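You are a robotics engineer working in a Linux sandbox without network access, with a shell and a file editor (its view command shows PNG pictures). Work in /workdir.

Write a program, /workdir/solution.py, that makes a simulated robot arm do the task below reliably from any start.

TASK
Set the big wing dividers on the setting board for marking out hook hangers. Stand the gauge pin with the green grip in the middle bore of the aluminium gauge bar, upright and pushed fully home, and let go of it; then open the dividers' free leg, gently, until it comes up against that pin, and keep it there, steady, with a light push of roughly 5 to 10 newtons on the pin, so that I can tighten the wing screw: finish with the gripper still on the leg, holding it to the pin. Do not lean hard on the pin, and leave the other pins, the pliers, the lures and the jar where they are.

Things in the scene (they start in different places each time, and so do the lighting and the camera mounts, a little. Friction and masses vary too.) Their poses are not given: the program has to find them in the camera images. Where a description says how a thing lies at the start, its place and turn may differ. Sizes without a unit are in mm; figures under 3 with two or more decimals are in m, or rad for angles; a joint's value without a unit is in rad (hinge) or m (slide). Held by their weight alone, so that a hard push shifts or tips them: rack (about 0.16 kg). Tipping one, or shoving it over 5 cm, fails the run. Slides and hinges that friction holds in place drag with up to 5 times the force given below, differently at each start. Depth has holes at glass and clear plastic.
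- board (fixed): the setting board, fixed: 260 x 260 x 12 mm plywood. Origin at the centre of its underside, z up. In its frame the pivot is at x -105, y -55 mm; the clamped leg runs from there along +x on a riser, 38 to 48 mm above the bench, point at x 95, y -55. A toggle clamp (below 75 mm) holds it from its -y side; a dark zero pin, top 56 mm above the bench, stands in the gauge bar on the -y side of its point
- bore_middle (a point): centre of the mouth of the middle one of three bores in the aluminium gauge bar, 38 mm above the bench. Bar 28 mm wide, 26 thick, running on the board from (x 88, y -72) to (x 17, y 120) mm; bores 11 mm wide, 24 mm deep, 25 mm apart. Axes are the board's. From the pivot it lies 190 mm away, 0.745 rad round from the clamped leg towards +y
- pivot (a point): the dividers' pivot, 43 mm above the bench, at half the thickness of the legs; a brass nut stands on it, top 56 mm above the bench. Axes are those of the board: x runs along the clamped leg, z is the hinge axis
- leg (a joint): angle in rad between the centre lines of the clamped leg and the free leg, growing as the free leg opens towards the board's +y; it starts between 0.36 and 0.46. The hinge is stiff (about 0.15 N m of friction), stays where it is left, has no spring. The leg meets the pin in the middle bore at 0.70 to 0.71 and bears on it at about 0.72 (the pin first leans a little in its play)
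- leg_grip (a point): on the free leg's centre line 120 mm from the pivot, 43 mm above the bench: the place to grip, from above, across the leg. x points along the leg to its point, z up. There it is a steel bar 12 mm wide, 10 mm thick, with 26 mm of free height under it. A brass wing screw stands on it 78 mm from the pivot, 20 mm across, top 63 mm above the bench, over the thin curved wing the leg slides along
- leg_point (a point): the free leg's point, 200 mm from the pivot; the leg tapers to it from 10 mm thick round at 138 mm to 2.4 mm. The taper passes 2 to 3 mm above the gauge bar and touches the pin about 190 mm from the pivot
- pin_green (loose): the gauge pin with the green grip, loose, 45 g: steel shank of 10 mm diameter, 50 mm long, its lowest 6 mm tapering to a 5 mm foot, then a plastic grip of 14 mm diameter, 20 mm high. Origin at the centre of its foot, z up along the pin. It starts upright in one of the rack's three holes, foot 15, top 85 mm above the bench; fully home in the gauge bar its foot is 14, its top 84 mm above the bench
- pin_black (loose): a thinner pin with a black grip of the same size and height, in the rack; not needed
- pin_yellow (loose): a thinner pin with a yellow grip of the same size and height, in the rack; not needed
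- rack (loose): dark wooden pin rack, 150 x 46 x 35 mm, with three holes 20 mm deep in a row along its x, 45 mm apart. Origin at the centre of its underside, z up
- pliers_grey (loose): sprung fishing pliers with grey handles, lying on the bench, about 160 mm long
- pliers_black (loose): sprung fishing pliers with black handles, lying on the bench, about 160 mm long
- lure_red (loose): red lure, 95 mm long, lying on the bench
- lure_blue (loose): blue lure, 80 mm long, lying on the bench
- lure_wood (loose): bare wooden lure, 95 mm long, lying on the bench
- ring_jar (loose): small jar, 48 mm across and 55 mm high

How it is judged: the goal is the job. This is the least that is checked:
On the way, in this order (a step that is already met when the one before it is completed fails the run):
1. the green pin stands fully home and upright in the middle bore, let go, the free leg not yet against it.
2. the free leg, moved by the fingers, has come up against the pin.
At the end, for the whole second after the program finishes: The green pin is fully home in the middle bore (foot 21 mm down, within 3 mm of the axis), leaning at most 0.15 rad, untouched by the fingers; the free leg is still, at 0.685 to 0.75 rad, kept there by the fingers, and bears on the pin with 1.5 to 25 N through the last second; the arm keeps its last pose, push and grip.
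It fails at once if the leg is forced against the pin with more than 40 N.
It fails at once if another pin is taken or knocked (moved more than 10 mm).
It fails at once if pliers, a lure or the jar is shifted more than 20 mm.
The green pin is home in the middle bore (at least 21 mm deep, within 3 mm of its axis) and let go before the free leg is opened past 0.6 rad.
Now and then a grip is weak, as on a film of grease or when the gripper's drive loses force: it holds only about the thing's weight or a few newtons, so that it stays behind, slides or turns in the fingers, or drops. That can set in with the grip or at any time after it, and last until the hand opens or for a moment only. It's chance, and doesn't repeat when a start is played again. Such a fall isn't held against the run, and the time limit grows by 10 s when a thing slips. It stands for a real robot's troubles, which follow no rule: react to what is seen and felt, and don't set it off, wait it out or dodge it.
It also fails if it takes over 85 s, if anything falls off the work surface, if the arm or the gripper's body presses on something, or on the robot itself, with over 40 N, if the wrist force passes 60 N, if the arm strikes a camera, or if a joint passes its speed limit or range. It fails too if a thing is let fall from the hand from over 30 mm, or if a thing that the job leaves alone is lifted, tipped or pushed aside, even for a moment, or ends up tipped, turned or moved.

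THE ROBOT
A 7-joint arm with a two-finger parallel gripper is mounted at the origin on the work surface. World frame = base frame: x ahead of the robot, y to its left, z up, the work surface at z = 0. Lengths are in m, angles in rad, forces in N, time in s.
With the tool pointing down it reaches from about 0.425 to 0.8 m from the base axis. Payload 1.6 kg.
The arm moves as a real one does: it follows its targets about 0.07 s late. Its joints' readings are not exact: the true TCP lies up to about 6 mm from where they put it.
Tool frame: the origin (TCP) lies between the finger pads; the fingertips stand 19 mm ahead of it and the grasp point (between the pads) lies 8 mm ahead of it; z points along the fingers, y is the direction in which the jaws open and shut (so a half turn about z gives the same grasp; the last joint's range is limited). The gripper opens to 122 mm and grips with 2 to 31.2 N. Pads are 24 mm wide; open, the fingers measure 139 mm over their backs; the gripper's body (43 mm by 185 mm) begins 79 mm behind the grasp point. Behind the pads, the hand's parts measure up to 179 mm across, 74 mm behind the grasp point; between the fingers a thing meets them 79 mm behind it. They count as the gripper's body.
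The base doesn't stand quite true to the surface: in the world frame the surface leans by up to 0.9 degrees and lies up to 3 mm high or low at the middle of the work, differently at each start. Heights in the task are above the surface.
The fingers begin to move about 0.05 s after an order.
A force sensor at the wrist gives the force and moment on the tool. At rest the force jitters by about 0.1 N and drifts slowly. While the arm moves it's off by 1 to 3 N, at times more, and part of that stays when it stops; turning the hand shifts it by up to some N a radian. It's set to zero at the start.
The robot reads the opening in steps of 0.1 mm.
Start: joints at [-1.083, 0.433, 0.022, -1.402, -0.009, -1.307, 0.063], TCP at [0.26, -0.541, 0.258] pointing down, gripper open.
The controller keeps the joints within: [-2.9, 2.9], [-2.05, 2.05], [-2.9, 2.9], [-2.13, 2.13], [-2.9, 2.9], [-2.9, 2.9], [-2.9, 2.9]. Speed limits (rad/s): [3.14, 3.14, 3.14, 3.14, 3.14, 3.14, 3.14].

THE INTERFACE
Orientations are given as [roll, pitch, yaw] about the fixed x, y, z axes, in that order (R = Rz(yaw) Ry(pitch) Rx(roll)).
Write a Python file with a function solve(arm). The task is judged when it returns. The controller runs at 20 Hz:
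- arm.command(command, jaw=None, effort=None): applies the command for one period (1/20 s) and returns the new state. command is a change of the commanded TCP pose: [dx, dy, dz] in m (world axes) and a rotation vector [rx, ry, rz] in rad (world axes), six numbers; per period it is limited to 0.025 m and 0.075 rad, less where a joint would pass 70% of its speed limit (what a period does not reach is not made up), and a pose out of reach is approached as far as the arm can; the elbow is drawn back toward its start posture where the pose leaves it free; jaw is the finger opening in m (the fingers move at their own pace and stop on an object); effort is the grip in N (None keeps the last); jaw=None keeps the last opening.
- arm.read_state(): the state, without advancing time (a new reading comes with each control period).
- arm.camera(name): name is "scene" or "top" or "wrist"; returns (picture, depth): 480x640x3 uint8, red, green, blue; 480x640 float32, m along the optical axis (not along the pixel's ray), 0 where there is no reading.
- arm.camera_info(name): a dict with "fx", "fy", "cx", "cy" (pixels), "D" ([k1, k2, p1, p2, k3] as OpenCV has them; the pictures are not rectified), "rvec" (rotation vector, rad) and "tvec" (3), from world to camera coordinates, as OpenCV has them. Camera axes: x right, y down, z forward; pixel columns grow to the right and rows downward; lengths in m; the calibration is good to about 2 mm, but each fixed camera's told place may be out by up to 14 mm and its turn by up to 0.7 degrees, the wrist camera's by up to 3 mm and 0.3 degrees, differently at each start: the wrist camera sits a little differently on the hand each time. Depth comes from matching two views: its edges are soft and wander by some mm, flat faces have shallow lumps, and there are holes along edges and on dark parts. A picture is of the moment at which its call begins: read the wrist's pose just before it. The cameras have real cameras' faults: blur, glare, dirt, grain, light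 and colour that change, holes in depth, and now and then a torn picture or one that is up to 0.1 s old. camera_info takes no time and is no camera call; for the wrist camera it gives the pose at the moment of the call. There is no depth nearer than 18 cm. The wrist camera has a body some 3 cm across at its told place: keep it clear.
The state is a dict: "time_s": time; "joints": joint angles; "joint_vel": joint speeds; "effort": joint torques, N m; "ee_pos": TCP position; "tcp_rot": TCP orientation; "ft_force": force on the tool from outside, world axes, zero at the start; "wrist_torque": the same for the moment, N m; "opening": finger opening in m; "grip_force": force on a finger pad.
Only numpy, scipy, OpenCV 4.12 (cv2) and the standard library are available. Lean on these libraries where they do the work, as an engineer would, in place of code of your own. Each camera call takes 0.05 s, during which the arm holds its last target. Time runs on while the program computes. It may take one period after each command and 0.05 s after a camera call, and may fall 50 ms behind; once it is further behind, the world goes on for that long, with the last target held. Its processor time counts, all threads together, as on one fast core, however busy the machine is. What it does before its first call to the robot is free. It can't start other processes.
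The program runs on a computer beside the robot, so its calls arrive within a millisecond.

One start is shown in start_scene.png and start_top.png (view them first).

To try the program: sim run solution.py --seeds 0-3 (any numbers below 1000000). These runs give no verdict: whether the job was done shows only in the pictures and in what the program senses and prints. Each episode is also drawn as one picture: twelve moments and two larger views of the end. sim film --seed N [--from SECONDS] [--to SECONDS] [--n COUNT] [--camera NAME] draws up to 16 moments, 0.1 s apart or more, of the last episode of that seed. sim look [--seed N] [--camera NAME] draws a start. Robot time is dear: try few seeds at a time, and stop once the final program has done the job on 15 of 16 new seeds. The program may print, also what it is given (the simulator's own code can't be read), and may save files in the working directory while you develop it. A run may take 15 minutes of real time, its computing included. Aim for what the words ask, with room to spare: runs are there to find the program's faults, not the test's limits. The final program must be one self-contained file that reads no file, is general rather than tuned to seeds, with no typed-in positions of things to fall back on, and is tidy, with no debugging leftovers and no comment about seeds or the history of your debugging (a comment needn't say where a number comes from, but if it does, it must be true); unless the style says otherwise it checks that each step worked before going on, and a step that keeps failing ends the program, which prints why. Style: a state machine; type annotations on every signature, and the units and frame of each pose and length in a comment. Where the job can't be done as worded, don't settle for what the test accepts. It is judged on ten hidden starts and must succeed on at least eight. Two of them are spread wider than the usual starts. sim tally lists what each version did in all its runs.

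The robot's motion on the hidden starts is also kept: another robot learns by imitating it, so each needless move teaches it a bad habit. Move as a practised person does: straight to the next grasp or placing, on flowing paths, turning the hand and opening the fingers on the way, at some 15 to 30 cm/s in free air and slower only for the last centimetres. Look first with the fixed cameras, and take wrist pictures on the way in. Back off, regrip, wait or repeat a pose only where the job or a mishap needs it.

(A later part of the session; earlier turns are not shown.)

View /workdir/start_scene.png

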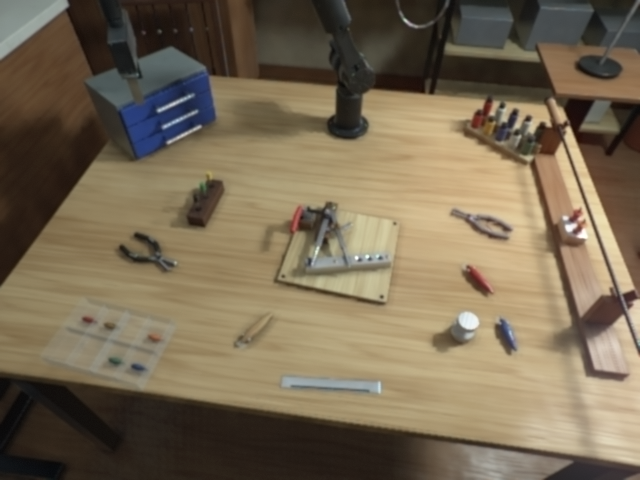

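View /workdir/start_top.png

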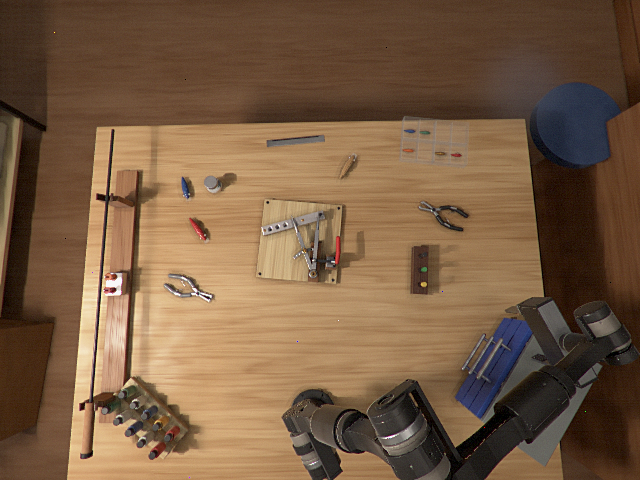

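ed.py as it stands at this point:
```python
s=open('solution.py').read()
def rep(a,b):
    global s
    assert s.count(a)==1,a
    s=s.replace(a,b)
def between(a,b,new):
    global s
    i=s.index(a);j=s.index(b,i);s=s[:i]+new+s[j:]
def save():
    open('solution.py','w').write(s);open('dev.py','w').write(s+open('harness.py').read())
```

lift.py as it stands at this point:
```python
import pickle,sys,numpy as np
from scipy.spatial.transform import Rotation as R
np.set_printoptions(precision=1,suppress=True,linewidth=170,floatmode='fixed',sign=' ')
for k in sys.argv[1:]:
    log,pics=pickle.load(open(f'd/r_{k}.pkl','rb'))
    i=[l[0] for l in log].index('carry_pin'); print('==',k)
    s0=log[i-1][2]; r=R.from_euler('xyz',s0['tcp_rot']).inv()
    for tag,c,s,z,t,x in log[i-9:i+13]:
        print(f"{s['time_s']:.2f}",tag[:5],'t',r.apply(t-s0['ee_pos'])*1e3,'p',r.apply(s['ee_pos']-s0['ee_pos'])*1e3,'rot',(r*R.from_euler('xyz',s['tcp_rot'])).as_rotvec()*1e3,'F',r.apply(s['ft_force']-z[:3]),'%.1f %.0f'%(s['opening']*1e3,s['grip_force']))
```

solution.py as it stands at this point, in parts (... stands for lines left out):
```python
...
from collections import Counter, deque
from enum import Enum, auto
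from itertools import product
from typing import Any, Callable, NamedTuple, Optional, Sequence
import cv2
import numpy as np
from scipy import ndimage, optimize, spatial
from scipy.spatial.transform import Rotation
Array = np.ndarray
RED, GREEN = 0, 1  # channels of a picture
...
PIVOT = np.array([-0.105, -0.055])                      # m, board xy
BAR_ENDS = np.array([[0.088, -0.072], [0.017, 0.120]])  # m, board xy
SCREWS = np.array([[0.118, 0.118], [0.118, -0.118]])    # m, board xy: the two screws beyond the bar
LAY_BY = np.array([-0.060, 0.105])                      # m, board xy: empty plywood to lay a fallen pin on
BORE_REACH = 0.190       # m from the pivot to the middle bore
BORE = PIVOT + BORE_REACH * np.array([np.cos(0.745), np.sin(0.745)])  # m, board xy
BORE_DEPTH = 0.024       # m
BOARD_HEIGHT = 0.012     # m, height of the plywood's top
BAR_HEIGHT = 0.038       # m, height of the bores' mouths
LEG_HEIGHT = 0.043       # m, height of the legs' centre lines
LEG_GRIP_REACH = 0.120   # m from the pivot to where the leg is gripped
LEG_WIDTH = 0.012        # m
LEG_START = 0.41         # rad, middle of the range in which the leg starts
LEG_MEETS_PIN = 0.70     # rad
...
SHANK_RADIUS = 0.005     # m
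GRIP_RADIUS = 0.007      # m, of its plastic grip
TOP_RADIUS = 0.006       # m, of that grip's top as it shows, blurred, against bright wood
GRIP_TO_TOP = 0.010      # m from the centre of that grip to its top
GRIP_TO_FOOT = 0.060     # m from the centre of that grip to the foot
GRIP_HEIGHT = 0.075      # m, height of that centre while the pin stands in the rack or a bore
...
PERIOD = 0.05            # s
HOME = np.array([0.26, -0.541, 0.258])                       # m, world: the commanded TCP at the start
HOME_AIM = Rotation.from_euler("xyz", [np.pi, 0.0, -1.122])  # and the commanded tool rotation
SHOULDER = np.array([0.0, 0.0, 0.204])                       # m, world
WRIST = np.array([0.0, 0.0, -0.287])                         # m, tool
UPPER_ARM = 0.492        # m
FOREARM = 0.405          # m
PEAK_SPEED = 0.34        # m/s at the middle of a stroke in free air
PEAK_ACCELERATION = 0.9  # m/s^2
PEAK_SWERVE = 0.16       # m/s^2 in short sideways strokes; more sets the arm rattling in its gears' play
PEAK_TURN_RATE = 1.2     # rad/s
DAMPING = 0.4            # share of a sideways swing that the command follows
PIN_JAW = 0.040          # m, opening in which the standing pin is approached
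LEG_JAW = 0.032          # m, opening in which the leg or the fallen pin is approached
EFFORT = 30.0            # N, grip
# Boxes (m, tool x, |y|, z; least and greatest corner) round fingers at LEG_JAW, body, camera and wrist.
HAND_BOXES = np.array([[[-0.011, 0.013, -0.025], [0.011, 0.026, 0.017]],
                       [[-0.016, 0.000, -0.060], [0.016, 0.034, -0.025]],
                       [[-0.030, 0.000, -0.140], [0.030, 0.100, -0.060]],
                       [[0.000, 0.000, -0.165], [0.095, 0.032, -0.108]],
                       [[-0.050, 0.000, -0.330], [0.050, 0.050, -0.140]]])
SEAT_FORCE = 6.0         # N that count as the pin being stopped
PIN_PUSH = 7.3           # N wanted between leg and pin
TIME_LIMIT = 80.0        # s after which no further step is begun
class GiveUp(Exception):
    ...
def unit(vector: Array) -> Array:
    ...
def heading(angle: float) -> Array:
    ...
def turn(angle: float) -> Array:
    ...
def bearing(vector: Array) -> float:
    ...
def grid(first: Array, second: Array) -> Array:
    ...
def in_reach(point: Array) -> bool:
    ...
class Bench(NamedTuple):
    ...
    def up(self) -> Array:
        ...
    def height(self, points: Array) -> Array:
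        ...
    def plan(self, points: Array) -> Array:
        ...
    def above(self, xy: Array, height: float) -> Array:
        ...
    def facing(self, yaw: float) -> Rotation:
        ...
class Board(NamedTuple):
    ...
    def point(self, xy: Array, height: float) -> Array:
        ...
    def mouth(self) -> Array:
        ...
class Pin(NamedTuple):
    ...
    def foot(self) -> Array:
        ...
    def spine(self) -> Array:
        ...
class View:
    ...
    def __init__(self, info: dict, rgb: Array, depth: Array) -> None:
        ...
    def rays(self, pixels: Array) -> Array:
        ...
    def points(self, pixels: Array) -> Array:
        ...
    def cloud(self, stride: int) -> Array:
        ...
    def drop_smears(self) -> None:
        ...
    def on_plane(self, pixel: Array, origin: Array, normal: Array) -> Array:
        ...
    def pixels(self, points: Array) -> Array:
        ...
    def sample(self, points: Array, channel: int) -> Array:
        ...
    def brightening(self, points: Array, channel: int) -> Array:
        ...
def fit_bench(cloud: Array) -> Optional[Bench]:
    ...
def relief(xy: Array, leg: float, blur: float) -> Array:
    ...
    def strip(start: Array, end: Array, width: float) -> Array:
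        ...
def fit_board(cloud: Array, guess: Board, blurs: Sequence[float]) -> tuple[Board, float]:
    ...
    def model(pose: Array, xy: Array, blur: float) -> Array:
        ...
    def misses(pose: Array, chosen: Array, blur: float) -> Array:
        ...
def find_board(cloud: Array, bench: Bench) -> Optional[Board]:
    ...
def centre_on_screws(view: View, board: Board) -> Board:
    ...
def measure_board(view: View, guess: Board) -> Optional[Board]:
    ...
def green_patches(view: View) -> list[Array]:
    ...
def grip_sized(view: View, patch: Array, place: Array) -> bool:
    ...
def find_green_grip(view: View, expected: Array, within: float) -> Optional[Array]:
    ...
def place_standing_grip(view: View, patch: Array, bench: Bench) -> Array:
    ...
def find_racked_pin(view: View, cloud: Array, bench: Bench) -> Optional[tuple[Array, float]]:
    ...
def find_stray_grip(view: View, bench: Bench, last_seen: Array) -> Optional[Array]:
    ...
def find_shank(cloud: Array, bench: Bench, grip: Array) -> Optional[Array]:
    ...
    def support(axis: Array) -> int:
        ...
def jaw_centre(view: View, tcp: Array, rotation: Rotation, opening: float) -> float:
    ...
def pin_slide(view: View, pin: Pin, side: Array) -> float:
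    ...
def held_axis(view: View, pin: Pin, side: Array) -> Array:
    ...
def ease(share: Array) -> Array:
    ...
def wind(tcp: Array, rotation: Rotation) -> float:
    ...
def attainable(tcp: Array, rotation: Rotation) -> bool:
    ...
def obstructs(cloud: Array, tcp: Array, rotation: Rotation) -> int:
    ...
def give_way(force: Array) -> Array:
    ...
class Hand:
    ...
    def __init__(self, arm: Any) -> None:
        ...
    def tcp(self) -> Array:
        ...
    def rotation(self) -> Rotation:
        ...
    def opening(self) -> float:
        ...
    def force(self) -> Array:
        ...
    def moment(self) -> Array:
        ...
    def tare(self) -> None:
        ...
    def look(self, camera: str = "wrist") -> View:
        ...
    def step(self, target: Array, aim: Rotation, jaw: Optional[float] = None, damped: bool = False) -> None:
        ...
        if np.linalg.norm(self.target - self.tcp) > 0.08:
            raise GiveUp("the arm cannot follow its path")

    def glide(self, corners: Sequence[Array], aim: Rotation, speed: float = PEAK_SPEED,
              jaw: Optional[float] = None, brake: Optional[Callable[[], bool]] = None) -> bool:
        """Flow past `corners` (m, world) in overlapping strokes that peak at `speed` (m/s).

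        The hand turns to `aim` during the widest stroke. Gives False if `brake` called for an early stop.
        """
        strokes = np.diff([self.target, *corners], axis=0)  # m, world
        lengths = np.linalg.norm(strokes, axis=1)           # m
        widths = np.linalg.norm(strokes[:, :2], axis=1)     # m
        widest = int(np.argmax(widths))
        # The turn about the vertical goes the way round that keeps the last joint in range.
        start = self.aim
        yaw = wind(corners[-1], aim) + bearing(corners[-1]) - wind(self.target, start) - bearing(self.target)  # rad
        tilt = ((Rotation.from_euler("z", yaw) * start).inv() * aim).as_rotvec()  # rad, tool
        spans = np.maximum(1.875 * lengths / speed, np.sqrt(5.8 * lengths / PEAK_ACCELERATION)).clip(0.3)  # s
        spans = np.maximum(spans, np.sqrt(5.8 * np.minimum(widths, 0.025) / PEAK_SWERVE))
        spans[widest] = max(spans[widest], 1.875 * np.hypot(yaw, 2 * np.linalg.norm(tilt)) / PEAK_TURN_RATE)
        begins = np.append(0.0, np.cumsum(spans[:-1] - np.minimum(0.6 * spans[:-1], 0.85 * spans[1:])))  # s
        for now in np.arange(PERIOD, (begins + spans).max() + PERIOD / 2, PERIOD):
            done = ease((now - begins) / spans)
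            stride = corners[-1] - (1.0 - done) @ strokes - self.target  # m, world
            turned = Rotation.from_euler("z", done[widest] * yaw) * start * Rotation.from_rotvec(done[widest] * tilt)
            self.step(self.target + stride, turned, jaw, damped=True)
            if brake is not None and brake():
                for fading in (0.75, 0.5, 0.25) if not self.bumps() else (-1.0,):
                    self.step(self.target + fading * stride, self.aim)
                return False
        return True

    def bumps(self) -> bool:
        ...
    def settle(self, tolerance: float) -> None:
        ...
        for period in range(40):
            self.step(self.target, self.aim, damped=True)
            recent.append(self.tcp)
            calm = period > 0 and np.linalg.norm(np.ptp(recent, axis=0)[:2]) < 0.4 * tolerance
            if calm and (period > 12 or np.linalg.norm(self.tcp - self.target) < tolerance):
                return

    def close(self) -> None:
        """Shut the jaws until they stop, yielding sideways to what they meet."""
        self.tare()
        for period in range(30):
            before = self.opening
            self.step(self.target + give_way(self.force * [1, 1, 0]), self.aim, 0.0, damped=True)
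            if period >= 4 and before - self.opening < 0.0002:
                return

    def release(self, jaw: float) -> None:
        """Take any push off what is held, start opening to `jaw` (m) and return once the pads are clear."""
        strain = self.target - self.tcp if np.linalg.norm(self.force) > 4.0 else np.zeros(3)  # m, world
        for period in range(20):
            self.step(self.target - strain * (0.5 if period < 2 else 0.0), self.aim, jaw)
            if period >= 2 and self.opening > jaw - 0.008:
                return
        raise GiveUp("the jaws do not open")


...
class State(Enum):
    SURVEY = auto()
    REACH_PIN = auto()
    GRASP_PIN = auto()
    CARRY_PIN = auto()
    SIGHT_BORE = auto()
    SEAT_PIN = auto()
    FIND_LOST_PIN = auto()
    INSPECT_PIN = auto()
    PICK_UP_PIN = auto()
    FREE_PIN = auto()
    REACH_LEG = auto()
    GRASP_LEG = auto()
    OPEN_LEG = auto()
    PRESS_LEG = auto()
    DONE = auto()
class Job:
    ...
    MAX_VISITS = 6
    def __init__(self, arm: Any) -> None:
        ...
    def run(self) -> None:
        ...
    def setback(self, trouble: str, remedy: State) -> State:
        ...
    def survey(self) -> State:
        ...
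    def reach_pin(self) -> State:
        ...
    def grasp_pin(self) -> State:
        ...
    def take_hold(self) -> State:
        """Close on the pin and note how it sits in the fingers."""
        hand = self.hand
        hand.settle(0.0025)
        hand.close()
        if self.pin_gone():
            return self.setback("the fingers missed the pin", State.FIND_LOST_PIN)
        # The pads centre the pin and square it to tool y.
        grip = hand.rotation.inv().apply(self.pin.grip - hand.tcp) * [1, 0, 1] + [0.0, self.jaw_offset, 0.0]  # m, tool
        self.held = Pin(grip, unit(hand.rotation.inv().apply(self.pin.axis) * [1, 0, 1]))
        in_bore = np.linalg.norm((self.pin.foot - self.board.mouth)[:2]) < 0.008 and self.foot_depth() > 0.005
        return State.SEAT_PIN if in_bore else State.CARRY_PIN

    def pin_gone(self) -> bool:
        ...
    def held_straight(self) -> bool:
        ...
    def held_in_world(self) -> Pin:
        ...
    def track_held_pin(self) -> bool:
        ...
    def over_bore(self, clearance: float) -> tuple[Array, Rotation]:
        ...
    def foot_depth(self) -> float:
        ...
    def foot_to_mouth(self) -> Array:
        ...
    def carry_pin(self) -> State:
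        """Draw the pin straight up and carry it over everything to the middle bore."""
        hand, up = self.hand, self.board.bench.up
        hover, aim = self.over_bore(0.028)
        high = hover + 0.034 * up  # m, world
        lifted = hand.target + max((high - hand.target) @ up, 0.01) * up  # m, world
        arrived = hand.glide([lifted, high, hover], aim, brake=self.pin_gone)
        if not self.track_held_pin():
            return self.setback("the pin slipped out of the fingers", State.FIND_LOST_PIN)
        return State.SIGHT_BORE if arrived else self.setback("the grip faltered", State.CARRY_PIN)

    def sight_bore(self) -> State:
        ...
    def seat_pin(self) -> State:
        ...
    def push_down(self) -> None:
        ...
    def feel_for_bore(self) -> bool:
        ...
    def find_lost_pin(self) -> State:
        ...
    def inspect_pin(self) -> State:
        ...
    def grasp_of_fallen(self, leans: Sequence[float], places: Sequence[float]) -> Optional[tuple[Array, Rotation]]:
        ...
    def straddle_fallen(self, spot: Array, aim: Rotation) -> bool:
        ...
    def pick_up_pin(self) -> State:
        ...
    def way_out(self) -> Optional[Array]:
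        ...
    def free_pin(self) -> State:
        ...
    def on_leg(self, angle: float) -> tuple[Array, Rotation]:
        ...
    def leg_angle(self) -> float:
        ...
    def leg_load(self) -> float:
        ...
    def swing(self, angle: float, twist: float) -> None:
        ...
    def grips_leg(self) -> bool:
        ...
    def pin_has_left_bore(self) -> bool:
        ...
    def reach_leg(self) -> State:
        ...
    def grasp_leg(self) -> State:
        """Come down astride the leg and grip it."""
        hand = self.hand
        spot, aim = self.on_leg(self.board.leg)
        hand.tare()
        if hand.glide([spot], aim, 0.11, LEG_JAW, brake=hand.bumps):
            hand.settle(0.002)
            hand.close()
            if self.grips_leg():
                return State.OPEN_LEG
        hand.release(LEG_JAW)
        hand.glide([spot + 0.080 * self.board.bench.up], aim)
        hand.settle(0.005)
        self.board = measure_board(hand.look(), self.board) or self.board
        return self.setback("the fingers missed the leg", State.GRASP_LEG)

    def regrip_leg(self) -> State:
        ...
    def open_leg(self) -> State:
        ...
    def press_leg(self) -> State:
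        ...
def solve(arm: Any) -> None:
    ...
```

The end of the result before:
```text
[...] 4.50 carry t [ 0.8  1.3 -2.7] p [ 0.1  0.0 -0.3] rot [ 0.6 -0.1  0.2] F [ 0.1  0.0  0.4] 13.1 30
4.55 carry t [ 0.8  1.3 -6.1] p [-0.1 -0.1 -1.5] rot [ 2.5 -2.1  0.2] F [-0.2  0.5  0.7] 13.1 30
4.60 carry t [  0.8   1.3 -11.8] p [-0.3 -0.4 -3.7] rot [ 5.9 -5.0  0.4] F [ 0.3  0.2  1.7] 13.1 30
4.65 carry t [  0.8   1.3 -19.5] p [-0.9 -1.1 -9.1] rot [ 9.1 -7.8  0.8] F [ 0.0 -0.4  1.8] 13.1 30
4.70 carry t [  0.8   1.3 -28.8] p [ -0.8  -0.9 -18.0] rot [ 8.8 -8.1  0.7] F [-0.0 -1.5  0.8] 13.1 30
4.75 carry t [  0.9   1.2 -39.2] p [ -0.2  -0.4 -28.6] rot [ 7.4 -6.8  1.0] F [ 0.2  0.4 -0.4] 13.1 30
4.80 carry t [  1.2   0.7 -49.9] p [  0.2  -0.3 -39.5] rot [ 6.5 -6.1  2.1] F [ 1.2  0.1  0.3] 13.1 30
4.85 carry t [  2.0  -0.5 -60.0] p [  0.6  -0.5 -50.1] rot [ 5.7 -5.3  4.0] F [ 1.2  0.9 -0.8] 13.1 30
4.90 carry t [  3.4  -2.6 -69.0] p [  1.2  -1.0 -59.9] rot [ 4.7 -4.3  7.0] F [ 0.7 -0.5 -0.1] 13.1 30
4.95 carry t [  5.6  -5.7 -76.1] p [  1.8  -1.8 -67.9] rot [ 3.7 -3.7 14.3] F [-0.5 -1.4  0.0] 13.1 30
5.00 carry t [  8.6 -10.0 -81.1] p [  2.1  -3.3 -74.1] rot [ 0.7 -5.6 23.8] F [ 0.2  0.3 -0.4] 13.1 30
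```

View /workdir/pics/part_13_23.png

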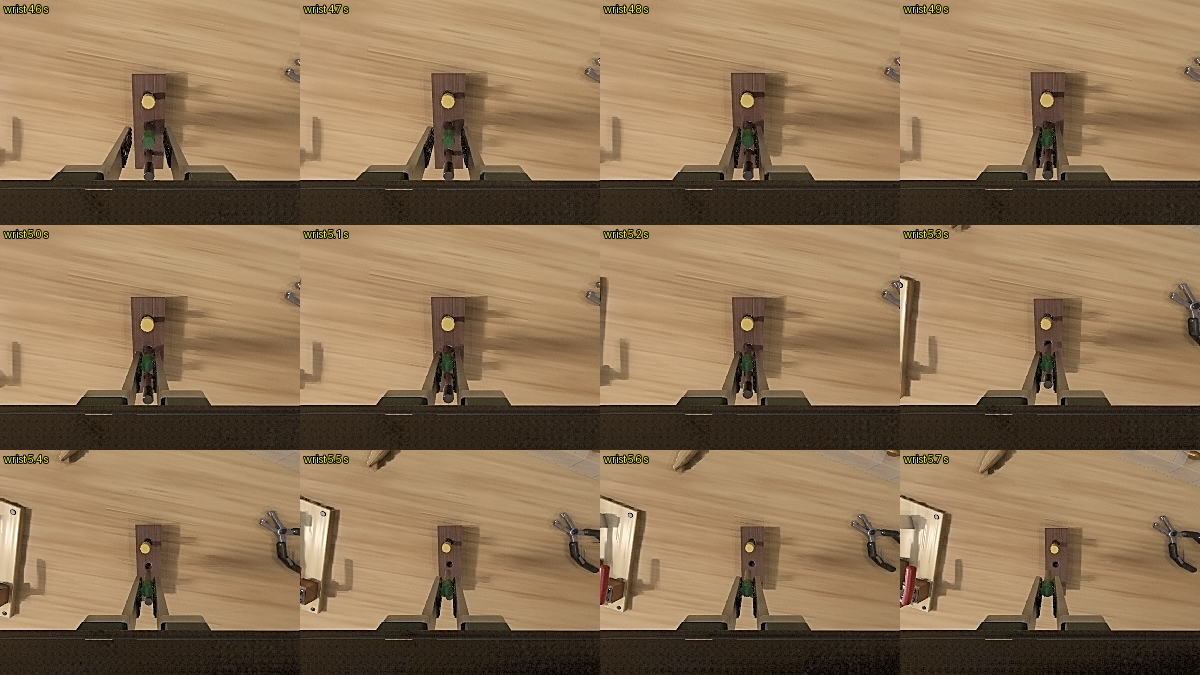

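```bash
cd /workdir && cp solution.py v24_solution.bak && python - <<'E'
from ed import *
rep("""jaw: Optional[float] = None, brake: Optional[Callable[[], bool]] = None) -> bool:""",
"""jaw: Optional[float] = None, brake: Optional[Callable[[], bool]] = None, draw: bool = False) -> bool:""")
rep("""        The hand turns to `aim` during the widest stroke. Gives False if `brake` called for an early stop.
""","""        The hand turns to `aim` during the widest stroke. If `draw`, the first stroke is slow and is mostly
        done before the next begins. Gives False if `brake` called for an early stop.
""")
rep("""        begins = np.append(0.0, np.cumsum(spans[:-1] - np.minimum(0.6 * spans[:-1], 0.85 * spans[1:])))  # s
""","""        overlaps = np.minimum(0.6 * spans[:-1], 0.85 * spans[1:])  # s
        if draw:
            spans[0], overlaps[0] = DRAW_TIME, 0.45 * DRAW_TIME
        begins = np.append(0.0, np.cumsum(spans[:-1] - overlaps))  # s
""")
rep("""DAMPING = 0.4 ""","""DRAW = 0.024             # m that free the pin from the rack
DRAW_TIME = 1.1          # s for them; a brisker pull jolts the rack and the thin pins in it
DAMPING = 0.4 """)
rep("""        lifted = hand.target + max((high - hand.target) @ up, 0.01) * up  # m, world
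        arrived = hand.glide([lifted, high, hover], aim, brake=self.pin_gone)
""","""        drawn = hand.target + DRAW * up  # m, world
        lifted = drawn + max((high - drawn) @ up, 0.0) * up  # m, world
        arrived = hand.glide([drawn, lifted, high, hover], aim, brake=self.pin_gone, draw=True)
""")
between("    def close(self)","    def release(",'''    def close(self, width: float) -> None:
        """Shut the jaws until they stop, softly as they near `width` (m), yielding sideways to what they meet."""
        self.tare()
        jaw = self.opening  # m
        for _ in range(30):
            before = self.opening
            jaw = min(jaw - 0.0015, max(jaw - 0.008, width + 0.004)) if jaw > width - 0.001 else 0.0
            self.step(self.target + give_way(self.force * [1, 1, 0]), self.aim, jaw, damped=True)
            if jaw == 0.0 and before - self.opening < 0.0002:
                return

''')
rep("""        hand.close()
        if self.pin_gone""","""        hand.close(2 * GRIP_RADIUS)
        if self.pin_gone""")
rep("hand.close()","hand.close(LEG_WIDTH)")
save()
E
cat > short.py <<'E'
def INJECT(s,jaw,effort):
    if s.tag=='carry_pin' and sum(l[0]=='carry_pin' for l in s.log)>30: raise GiveUp('short')
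    return jaw,effort
E
cat dev.py short.py > dev3.py; sim run dev3.py --seeds 23,104,105; sim tally | tail -1; sed -i 's/log\[i-9:i+13\]/log[i-13:i+20]/' lift.py; python lift.py $(ls -t d | head -3 | tr -dc '0-9\n')
```

```text
seed 23: ran (8.0 s)
  peaks (forces smoothed over 0.04 s; joint_speed as a share of its limit): {'wrist_N': 3.24, 'joint_speed': 0.16}
  printed:
    key 448322
    5.10 grasp_pin F1.5 open 13.2 g30 held [0.0791 1.1    2.519 ] [0.0003 0.     1.    ] jaw 1.1
    STOPPED short
seed 104: ran (6.57 s, 0.07 s of it while the program computed)
  peaks (forces smoothed over 0.04 s; joint_speed as a share of its limit): {'wrist_N': 3.82, 'joint_speed': 0.16}
  printed:
    key 392601
    3.67 grasp_pin F1.8 open 13.2 g30 held [ 0.7425 -0.      1.9339] [ 0.0001 -0.      1.    ] jaw -0.0
    STOPPED short
seed 105: ran (6.61 s, 0.06 s of it while the program computed)
  peaks (forces smoothed over 0.04 s; joint_speed as a share of its limit): {'wrist_N': 2.53, 'joint_speed': 0.16}
  printed:
    key 28261
    3.71 grasp_pin F2.3 open 13.1 g30 held [1.3719 3.2    1.9781] [0.0016 0.     1.    ] jaw 3.2
    STOPPED short
seed 23 drawn, picture: /workdir/pics/film_67_23.png
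seed 104 drawn, picture: /workdir/pics/film_67_104.png
seed 105 drawn, picture: /workdir/pics/film_67_105.png
3 run
The program as it stands hasn't run.
== 448322
4.50 grasp t [ 0.1  0.6 -0.5] p [-1.1  1.7  0.1] rot [ 0.2  0.0  0.8] F [-0.3  0.0 -0.4] 40.0 0
4.55 grasp t [ 0.1  0.6 -0.5] p [-0.7  1.1  0.1] rot [ 0.2  0.0  0.2] F [-0.0  0.0 -0.2] 40.0 0
4.60 grasp t [ 0.1  0.6 -0.5] p [-0.4  0.7  0.1] rot [ 0.1  0.1 -0.1] F [ 0.1 -0.1  0.0] 40.0 0
4.65 grasp t [ 0.1  0.6 -0.5] p [-0.2  0.4  0.1] rot [ 0.1  0.0 -0.4] F [-0.0 -0.1 -0.2] 40.0 0
4.70 grasp t [ 0.1  0.6 -0.5] p [-0.0  0.1  0.0] rot [ 0.0  0.1 -0.6] F [-0.1  0.1  0.0] 40.0 0
4.75 grasp t [ 0.1  0.6 -0.5] p [ 0.0 -0.0  0.0] rot [-0.0  0.0 -0.5] F [-0.1  0.1 -0.2] 36.0 0
4.80 grasp t [ 0.1  0.6 -0.5] p [ 0.1 -0.1  0.0] rot [-0.0 -0.0 -0.4] F [-0.2  0.1  0.0] 29.4 0
4.85 grasp t [ 0.1  0.6 -0.5] p [ 0.1 -0.1  0.0] rot [-0.1 -0.0 -0.4] F [-0.3  0.2 -0.0] 22.5 0
4.90 grasp t [ 0.1  0.6 -0.5] p [ 0.1 -0.1  0.0] rot [-0.1 -0.0 -0.3] F [-0.3  0.3 -0.1] 18.6 0
4.95 grasp t [ 0.1  0.6 -0.5] p [ 0.1 -0.1  0.0] rot [-0.1 -0.1 -0.2] F [-0.3  0.2 -0.2] 16.3 0
5.00 grasp t [ 0.1  0.6 -0.5] p [ 0.0 -0.0  0.0] rot [-0.1 -0.1 -0.1] F [-0.1  0.1 -0.1] 14.4 0
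5.05 grasp t [ 0.1  0.6 -0.5] p [ 0.0 -0.0  0.0] rot [-0.0 -0.0  0.1] F [-0.2  0.0 -0.1] 13.2 30
5.10 grasp t [ 0.1  0.6 -0.5] p [ 0.0  0.0  0.0] rot [ 0.0  0.0  0.0] F [-0.1  0.1 -0.2] 13.2 30
5.15 carry t [ 0.1  0.6 -0.5] p [ 0.0  0.0 -0.0] rot [-0.0  0.1 -0.0] F [-0.2  0.1 -0.1] 13.2 30
5.20 carry t [ 0.1  0.6 -0.5] p [ 0.0 -0.0  0.0] rot [ 0.1  0.1  0.1] F [-0.2 -0.0  0.0] 13.2 30
5.25 carry t [ 0.1  0.6 -0.6] p [ 0.1  0.3 -0.0] rot [-0.4  0.8  0.2] F [-0.0  0.2  0.5] 13.2 29
5.30 carry t [ 0.1  0.6 -1.0] p [ 0.1  0.3 -0.1] rot [-0.5  0.8  0.3] F [-0.4  0.2  0.3] 13.2 29
5.35 carry t [ 0.1  0.6 -1.6] p [ 0.1  0.3 -0.4] rot [-0.4  0.8  0.1] F [-0.1  0.0  0.3] 13.2 29
5.40 carry t [ 0.1  0.6 -2.4] p [ 0.1  0.3 -0.8] rot [ 0.0  0.2  0.1] F [-0.2  0.5  0.4] 13.2 29
5.45 carry t [ 0.1  0.6 -3.6] p [-0.0  0.3 -1.2] rot [ 0.5 -0.8  0.1] F [-0.1  0.4  0.7] 13.2 29
5.50 carry t [ 0.1  0.6 -5.0] p [-0.1  0.3 -1.7] rot [ 0.9 -1.6  0.2] F [-0.2  0.2  0.7] 13.2 29
5.55 carry t [ 0.1  0.6 -6.6] p [-0.1  0.3 -2.3] rot [ 1.5 -2.7  0.2] F [-0.3  0.4  0.6] 13.2 29
5.60 carry t [ 0.1  0.6 -8.5] p [-0.2  0.4 -3.0] rot [ 2.3 -4.1  0.1] F [ 0.3  0.6  1.1] 13.2 29
5.65 carry t [  0.1   0.6 -10.4] p [-0.6  0.3 -4.3] rot [ 3.0 -5.4  0.3] F [-0.1  0.2  1.3] 13.2 29
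5.70 carry t [  0.1   0.6 -12.5] p [-0.7  0.3 -6.5] rot [ 3.1 -5.6  0.5] F [-0.5 -0.2  0.9] 13.2 29
5.75 carry t [  0.1   0.6 -14.5] p [-0.7  0.3 -9.3] rot [ 2.8 -5.0  0.5] F [-0.3 -0.1  0.4] 13.2 29
5.80 carry t [  0.1   0.6 -16.7] p [ -0.6   0.2 -12.3] rot [ 2.4 -4.3  0.3] F [-0.5  0.5  0.8] 13.2 29
5.85 carry t [  0.1   0.6 -20.0] p [ -0.8  -0.0 -15.8] rot [ 2.9 -4.3  0.4] F [ 0.1  0.1  0.6] 13.2 29
5.90 carry t [  0.1   0.6 -25.2] p [ -1.0  -0.4 -20.6] rot [ 3.1 -4.7  0.1] F [-0.7  0.2  0.3] 13.2 29
5.95 carry t [  0.1   0.6 -32.3] p [ -0.8  -0.5 -27.6] rot [ 2.9 -4.1 -0.2] F [-2.5 -0.2  0.7] 13.2 29
6.00 carry t [  0.1   0.6 -40.9] p [ -0.5  -0.5 -36.4] rot [ 2.1 -3.0 -0.3] F [-1.0  0.1 -0.4] 13.2 29
6.05 carry t [  0.1   0.5 -50.5] p [ -0.2  -0.3 -46.2] rot [ 1.2 -1.6 -0.2] F [-0.8 -0.2  0.3] 13.2 29
6.10 carry t [  0.1   0.3 -60.2] p [  0.1  -0.2 -56.3] rot [ 0.3 -0.3 -0.0] F [-0.7 -0.0 -0.6] 13.2 29
== 392601
3.07 grasp t [ 0.7  0.7 -1.9] p [ 2.4  1.0 -2.8] rot [-0.5  2.7  0.2] F [-0.3  0.2  1.7] 40.0 0
3.12 grasp t [ 0.7  0.7 -1.1] p [ 0.9  0.2 -1.0] rot [ 1.6 -2.1  0.1] F [-0.2  0.2  0.2] 40.0 0
3.17 grasp t [ 0.7  0.7 -1.1] p [ 0.6  0.2 -0.8] rot [ 1.3 -2.2  0.3] F [-0.3 -0.0 -0.1] 40.0 0
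3.22 grasp t [ 0.7  0.7 -1.1] p [ 1.3  0.7 -0.9] rot [-0.4  0.8  0.3] F [ 0.3 -0.3 -0.7] 40.0 0
3.27 grasp t [ 0.7  0.7 -1.1] p [ 1.7  0.9 -0.8] rot [-1.2  2.5  0.2] F [ 0.6  0.1  0.0] 40.0 0
3.32 grasp t [ 0.7  0.7 -1.1] p [ 1.6  0.8 -0.8] rot [-1.3  2.7  0.2] F [ 0.2 -0.2  0.1] 36.0 0
3.37 grasp t [ 0.7  0.7 -1.1] p [ 1.3  0.7 -0.9] rot [-1.3  2.5  0.2] F [ 0.2 -0.1  0.0] 29.4 0
3.42 grasp t [ 0.7  0.7 -1.1] p [ 1.1  0.5 -0.8] rot [-1.0  2.1  0.2] F [ 0.2  0.1  0.1] 22.5 0
3.47 grasp t [ 0.7  0.7 -1.1] p [ 0.8  0.3 -0.5] rot [-0.6  1.5  0.2] F [ 0.4  0.1  0.4] 18.6 0
3.52 grasp t [ 0.7  0.7 -1.1] p [ 0.4  0.1 -0.3] rot [-0.1  0.5  0.1] F [ 0.5 -0.2  0.7] 16.3 0
3.57 grasp t [ 0.7  0.7 -1.1] p [ 0.2 -0.0 -0.1] rot [ 0.4 -0.2  0.1] F [ 0.7  0.0  0.6] 14.4 0
3.62 grasp t [ 0.7  0.7 -1.1] p [ 0.0 -0.0 -0.0] rot [ 0.3 -0.2  0.2] F [ 0.6  0.2 -0.3] 13.2 30
3.67 grasp t [ 0.7  0.7 -1.1] p [ 0.0  0.0  0.0] rot [ 0.0  0.0  0.0] F [ 0.4  0.1 -0.9] 13.2 30
3.72 carry t [ 0.7  0.7 -1.1] p [-0.1 -0.0  0.0] rot [-0.0  0.0 -0.0] F [ 0.6  0.2 -0.9] 13.2 30
3.77 carry t [ 0.7  0.7 -1.1] p [-0.1 -0.0 -0.0] rot [ 0.2 -0.2  0.1] F [ 0.5  0.2 -0.5] 13.2 30
3.82 carry t [ 0.7  0.7 -1.2] p [-0.1 -0.1 -0.0] rot [ 0.5 -0.6  0.1] F [ 0.5  0.1 -0.1] 13.2 30
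3.87 carry t [ 0.7  0.7 -1.6] p [-0.2 -0.1 -0.1] rot [ 0.7 -0.9  0.1] F [ 0.7  0.4  0.4] 13.2 30
3.92 carry t [ 0.7  0.7 -2.2] p [-0.3 -0.1 -0.5] rot [ 1.0 -1.5  0.2] F [ 0.3  0.4  0.9] 13.2 30
3.97 carry t [ 0.7  0.7 -3.0] p [-0.3 -0.0 -1.0] rot [ 1.5 -2.0  0.4] F [ 0.6  0.4  0.7] 13.2 30
4.02 carry t [ 0.7  0.7 -4.2] p [-0.2 -0.0 -1.5] rot [ 2.0 -2.6  0.3] F [ 0.3  0.4  1.3] 13.2 30
4.07 carry t [ 0.7  0.7 -5.6] p [-0.2 -0.0 -2.2] rot [ 2.6 -3.5  0.3] F [ 0.6  0.1  1.0] 13.2 30
4.12 carry t [ 0.7  0.7 -7.2] p [-0.2  0.0 -2.9] rot [ 3.3 -4.5  0.3] F [ 0.4  0.1  1.1] 13.2 30
4.17 carry t [ 0.7  0.7 -9.1] p [-0.3 -0.1 -3.6] rot [ 4.3 -5.9  0.3] F [ 0.2  0.1  0.8] 13.2 30
4.22 carry t [  0.7   0.7 -11.0] p [-0.4 -0.3 -4.8] rot [ 5.3 -7.0  0.4] F [-0.0  0.2  0.9] 13.2 30
4.27 carry t [  0.7   0.7 -13.1] p [-0.4 -0.4 -7.0] rot [ 5.3 -7.0  0.3] F [-0.2  0.6  0.9] 13.2 30
4.32 carry t [  0.7   0.7 -15.1] p [-0.3 -0.4 -9.7] rot [ 4.8 -6.3  0.2] F [-0.4 -0.6  1.2] 13.2 30
4.37 carry t [  0.7   0.7 -17.3] p [ -0.1  -0.3 -12.7] rot [ 4.1 -5.4  0.1] F [ 0.1  0.3  1.2] 13.2 30
4.42 carry t [  0.7   0.7 -20.6] p [ -0.1  -0.4 -16.2] rot [ 3.9 -5.0  0.1] F [ 0.4  0.9  1.9] 13.2 30
4.47 carry t [  0.7   0.7 -25.8] p [ -0.2  -0.5 -21.3] rot [ 3.8 -5.0  0.1] F [ 0.8  0.9  1.5] 13.2 30
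4.52 carry t [  0.7   0.7 -32.9] p [ -0.2  -0.4 -28.2] rot [ 3.4 -4.5  0.1] F [-0.5 -0.0  1.8] 13.2 30
4.57 carry t [  0.7   0.7 -41.6] p [  0.0  -0.2 -37.0] rot [ 2.5 -3.3  0.2] F [-0.1 -0.2  1.5] 13.2 30
4.62 carry t [  0.8   0.6 -51.1] p [  0.4  -0.0 -46.8] rot [ 1.5 -2.0  0.2] F [ 0.7 -0.1  1.1] 13.2 30
4.67 carry t [  0.9   0.3 -60.7] p [  0.6   0.1 -56.9] rot [ 0.5 -0.9  0.5] F [ 0.7 -1.7  0.6] 13.2 30
== 28261
3.11 grasp t [ 1.4  0.4 -4.9] p [ 2.0  0.8 -5.9] rot [ 0.1  3.7  3.6] F [-0.1  0.3  2.0] 40.0 0
3.16 grasp t [ 1.4  0.5 -2.0] p [ 0.8  1.8 -2.0] rot [-0.2  1.4  4.1] F [-0.5  1.4  1.7] 40.0 0
3.21 grasp t [ 1.4  0.5 -1.0] p [ 0.1  2.0 -0.4] rot [-0.2 -0.4  3.2] F [-0.5  0.3  0.6] 40.0 0
3.26 grasp t [ 1.4  0.5 -1.0] p [ 0.1  1.8 -0.3] rot [ 0.1 -0.4  2.3] F [-0.2 -0.0  0.2] 40.0 0
3.31 grasp t [ 1.4  0.5 -1.0] p [ 0.3  1.9 -0.4] rot [-0.4  0.6  1.9] F [ 0.4 -0.2 -0.9] 40.0 0
3.36 grasp t [ 1.4  0.5 -1.0] p [ 0.2  1.7 -0.3] rot [-0.4  0.7  1.6] F [ 0.2 -0.4 -0.9] 36.0 0
3.41 grasp t [ 1.4  0.5 -1.0] p [ 0.2  1.3 -0.4] rot [-0.2  0.7  1.2] F [-0.1 -0.7 -0.8] 29.4 0
3.46 grasp t [ 1.4  0.5 -1.0] p [ 0.3  1.0 -0.5] rot [-0.2  0.8  0.7] F [-0.1 -0.6 -0.6] 22.5 0
3.51 grasp t [ 1.4  0.5 -1.0] p [ 0.1  0.7 -0.4] rot [ 0.0  0.4  0.5] F [-0.2 -0.5 -0.9] 18.6 0
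3.56 grasp t [ 1.4  0.5 -1.0] p [ 0.2  0.4 -0.3] rot [ 0.0  0.4  0.2] F [-0.0 -0.6 -1.0] 16.3 0
3.61 grasp t [ 1.4  0.5 -1.0] p [ 0.0  0.1 -0.1] rot [ 0.3 -0.0  0.1] F [ 0.1 -0.6 -0.6] 14.4 0
3.66 grasp t [ 1.4  0.5 -1.0] p [ 0.0 -0.0 -0.0] rot [ 0.2 -0.1 -0.1] F [ 0.0 -0.4 -1.0] 13.1 28
3.71 grasp t [ 1.4  0.5 -1.0] p [ 0.0  0.0  0.0] rot [ 0.0  0.0  0.0] F [ 0.1 -0.4 -1.4] 13.1 30
3.76 carry t [ 1.4  0.5 -1.0] p [-0.0 -0.0  0.0] rot [-0.1  0.2  0.1] F [ 0.2 -0.4 -1.9] 13.1 30
3.81 carry t [ 1.4  0.5 -1.1] p [ 0.0 -0.0  0.0] rot [-0.1  0.3  0.1] F [-0.1 -0.4 -1.6] 13.1 30
3.86 carry t [ 1.4  0.5 -1.2] p [ 0.1 -0.1 -0.0] rot [ 0.0  0.3  0.2] F [-0.1 -0.4 -1.2] 13.1 30
3.91 carry t [ 1.4  0.5 -1.5] p [ 0.1 -0.1 -0.1] rot [ 0.4  0.1  0.4] F [ 0.0 -0.3 -0.3] 13.1 30
3.96 carry t [ 1.4  0.5 -2.1] p [ 0.0 -0.3 -0.4] rot [ 0.9 -0.6  0.3] F [ 0.0 -0.4 -0.2] 13.1 30
4.01 carry t [ 1.4  0.5 -3.0] p [ 0.1 -0.4 -0.9] rot [ 1.1 -1.1  0.0] F [ 0.1 -0.5 -0.2] 13.1 30
4.06 carry t [ 1.4  0.5 -4.1] p [ 0.3 -0.3 -1.4] rot [ 1.4 -1.8  0.1] F [-0.1 -0.5 -0.2] 13.1 30
4.11 carry t [ 1.4  0.5 -5.6] p [ 0.3 -0.3 -2.0] rot [ 1.9 -3.0  0.2] F [-0.0 -0.4 -0.0] 13.1 30
4.16 carry t [ 1.4  0.5 -7.2] p [ 0.3 -0.3 -2.7] rot [ 2.6 -4.5  0.2] F [ 0.2 -0.0 -0.3] 13.1 30
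4.21 carry t [ 1.4  0.5 -9.0] p [ 0.2 -0.4 -3.5] rot [ 3.3 -5.6  0.3] F [-0.1  0.1  0.2] 13.1 30
4.26 carry t [  1.3   0.5 -11.0] p [ 0.2 -0.4 -5.3] rot [ 3.3 -5.8  0.3] F [-0.1 -1.0 -0.2] 13.1 30
4.31 carry t [  1.3   0.5 -13.0] p [ 0.4 -0.2 -8.0] rot [ 2.8 -4.8  0.3] F [-0.1 -0.8 -0.6] 13.1 30
4.36 carry t [  1.3   0.5 -15.1] p [  0.6  -0.0 -10.7] rot [ 2.1 -3.5  0.4] F [ 0.4 -0.6  0.1] 13.1 30
4.41 carry t [  1.3   0.5 -17.3] p [  0.8   0.1 -13.6] rot [ 1.5 -2.3  0.4] F [ 0.8 -0.5  0.4] 13.1 30
4.46 carry t [  1.3   0.5 -20.6] p [  0.8   0.1 -17.1] rot [ 1.4 -1.7  0.4] F [-0.2 -0.0  0.4] 13.1 30
4.51 carry t [  1.3   0.5 -25.7] p [  0.6  -0.0 -22.0] rot [ 1.5 -1.9  0.4] F [ 0.5  0.1  0.9] 13.1 30
4.56 carry t [  1.3   0.5 -32.8] p [  0.5  -0.0 -28.8] rot [ 1.4 -1.8  0.5] F [ 0.6 -1.6  1.0] 13.1 30
4.61 carry t [  1.3   0.5 -41.5] p [  0.7   0.1 -37.4] rot [ 0.8 -0.8  0.5] F [ 0.8 -1.7  0.3] 13.1 30
4.66 carry t [  1.3   0.5 -51.1] p [  1.0   0.2 -47.0] rot [ 0.3  0.3  0.4] F [ 0.7 -2.5 -0.1] 13.1 30
4.71 carry t [  1.3   0.3 -60.7] p [  1.2   0.3 -56.9] rot [-0.4  1.5  0.5] F [ 1.1 -0.7 -0.5] 13.1 30
```

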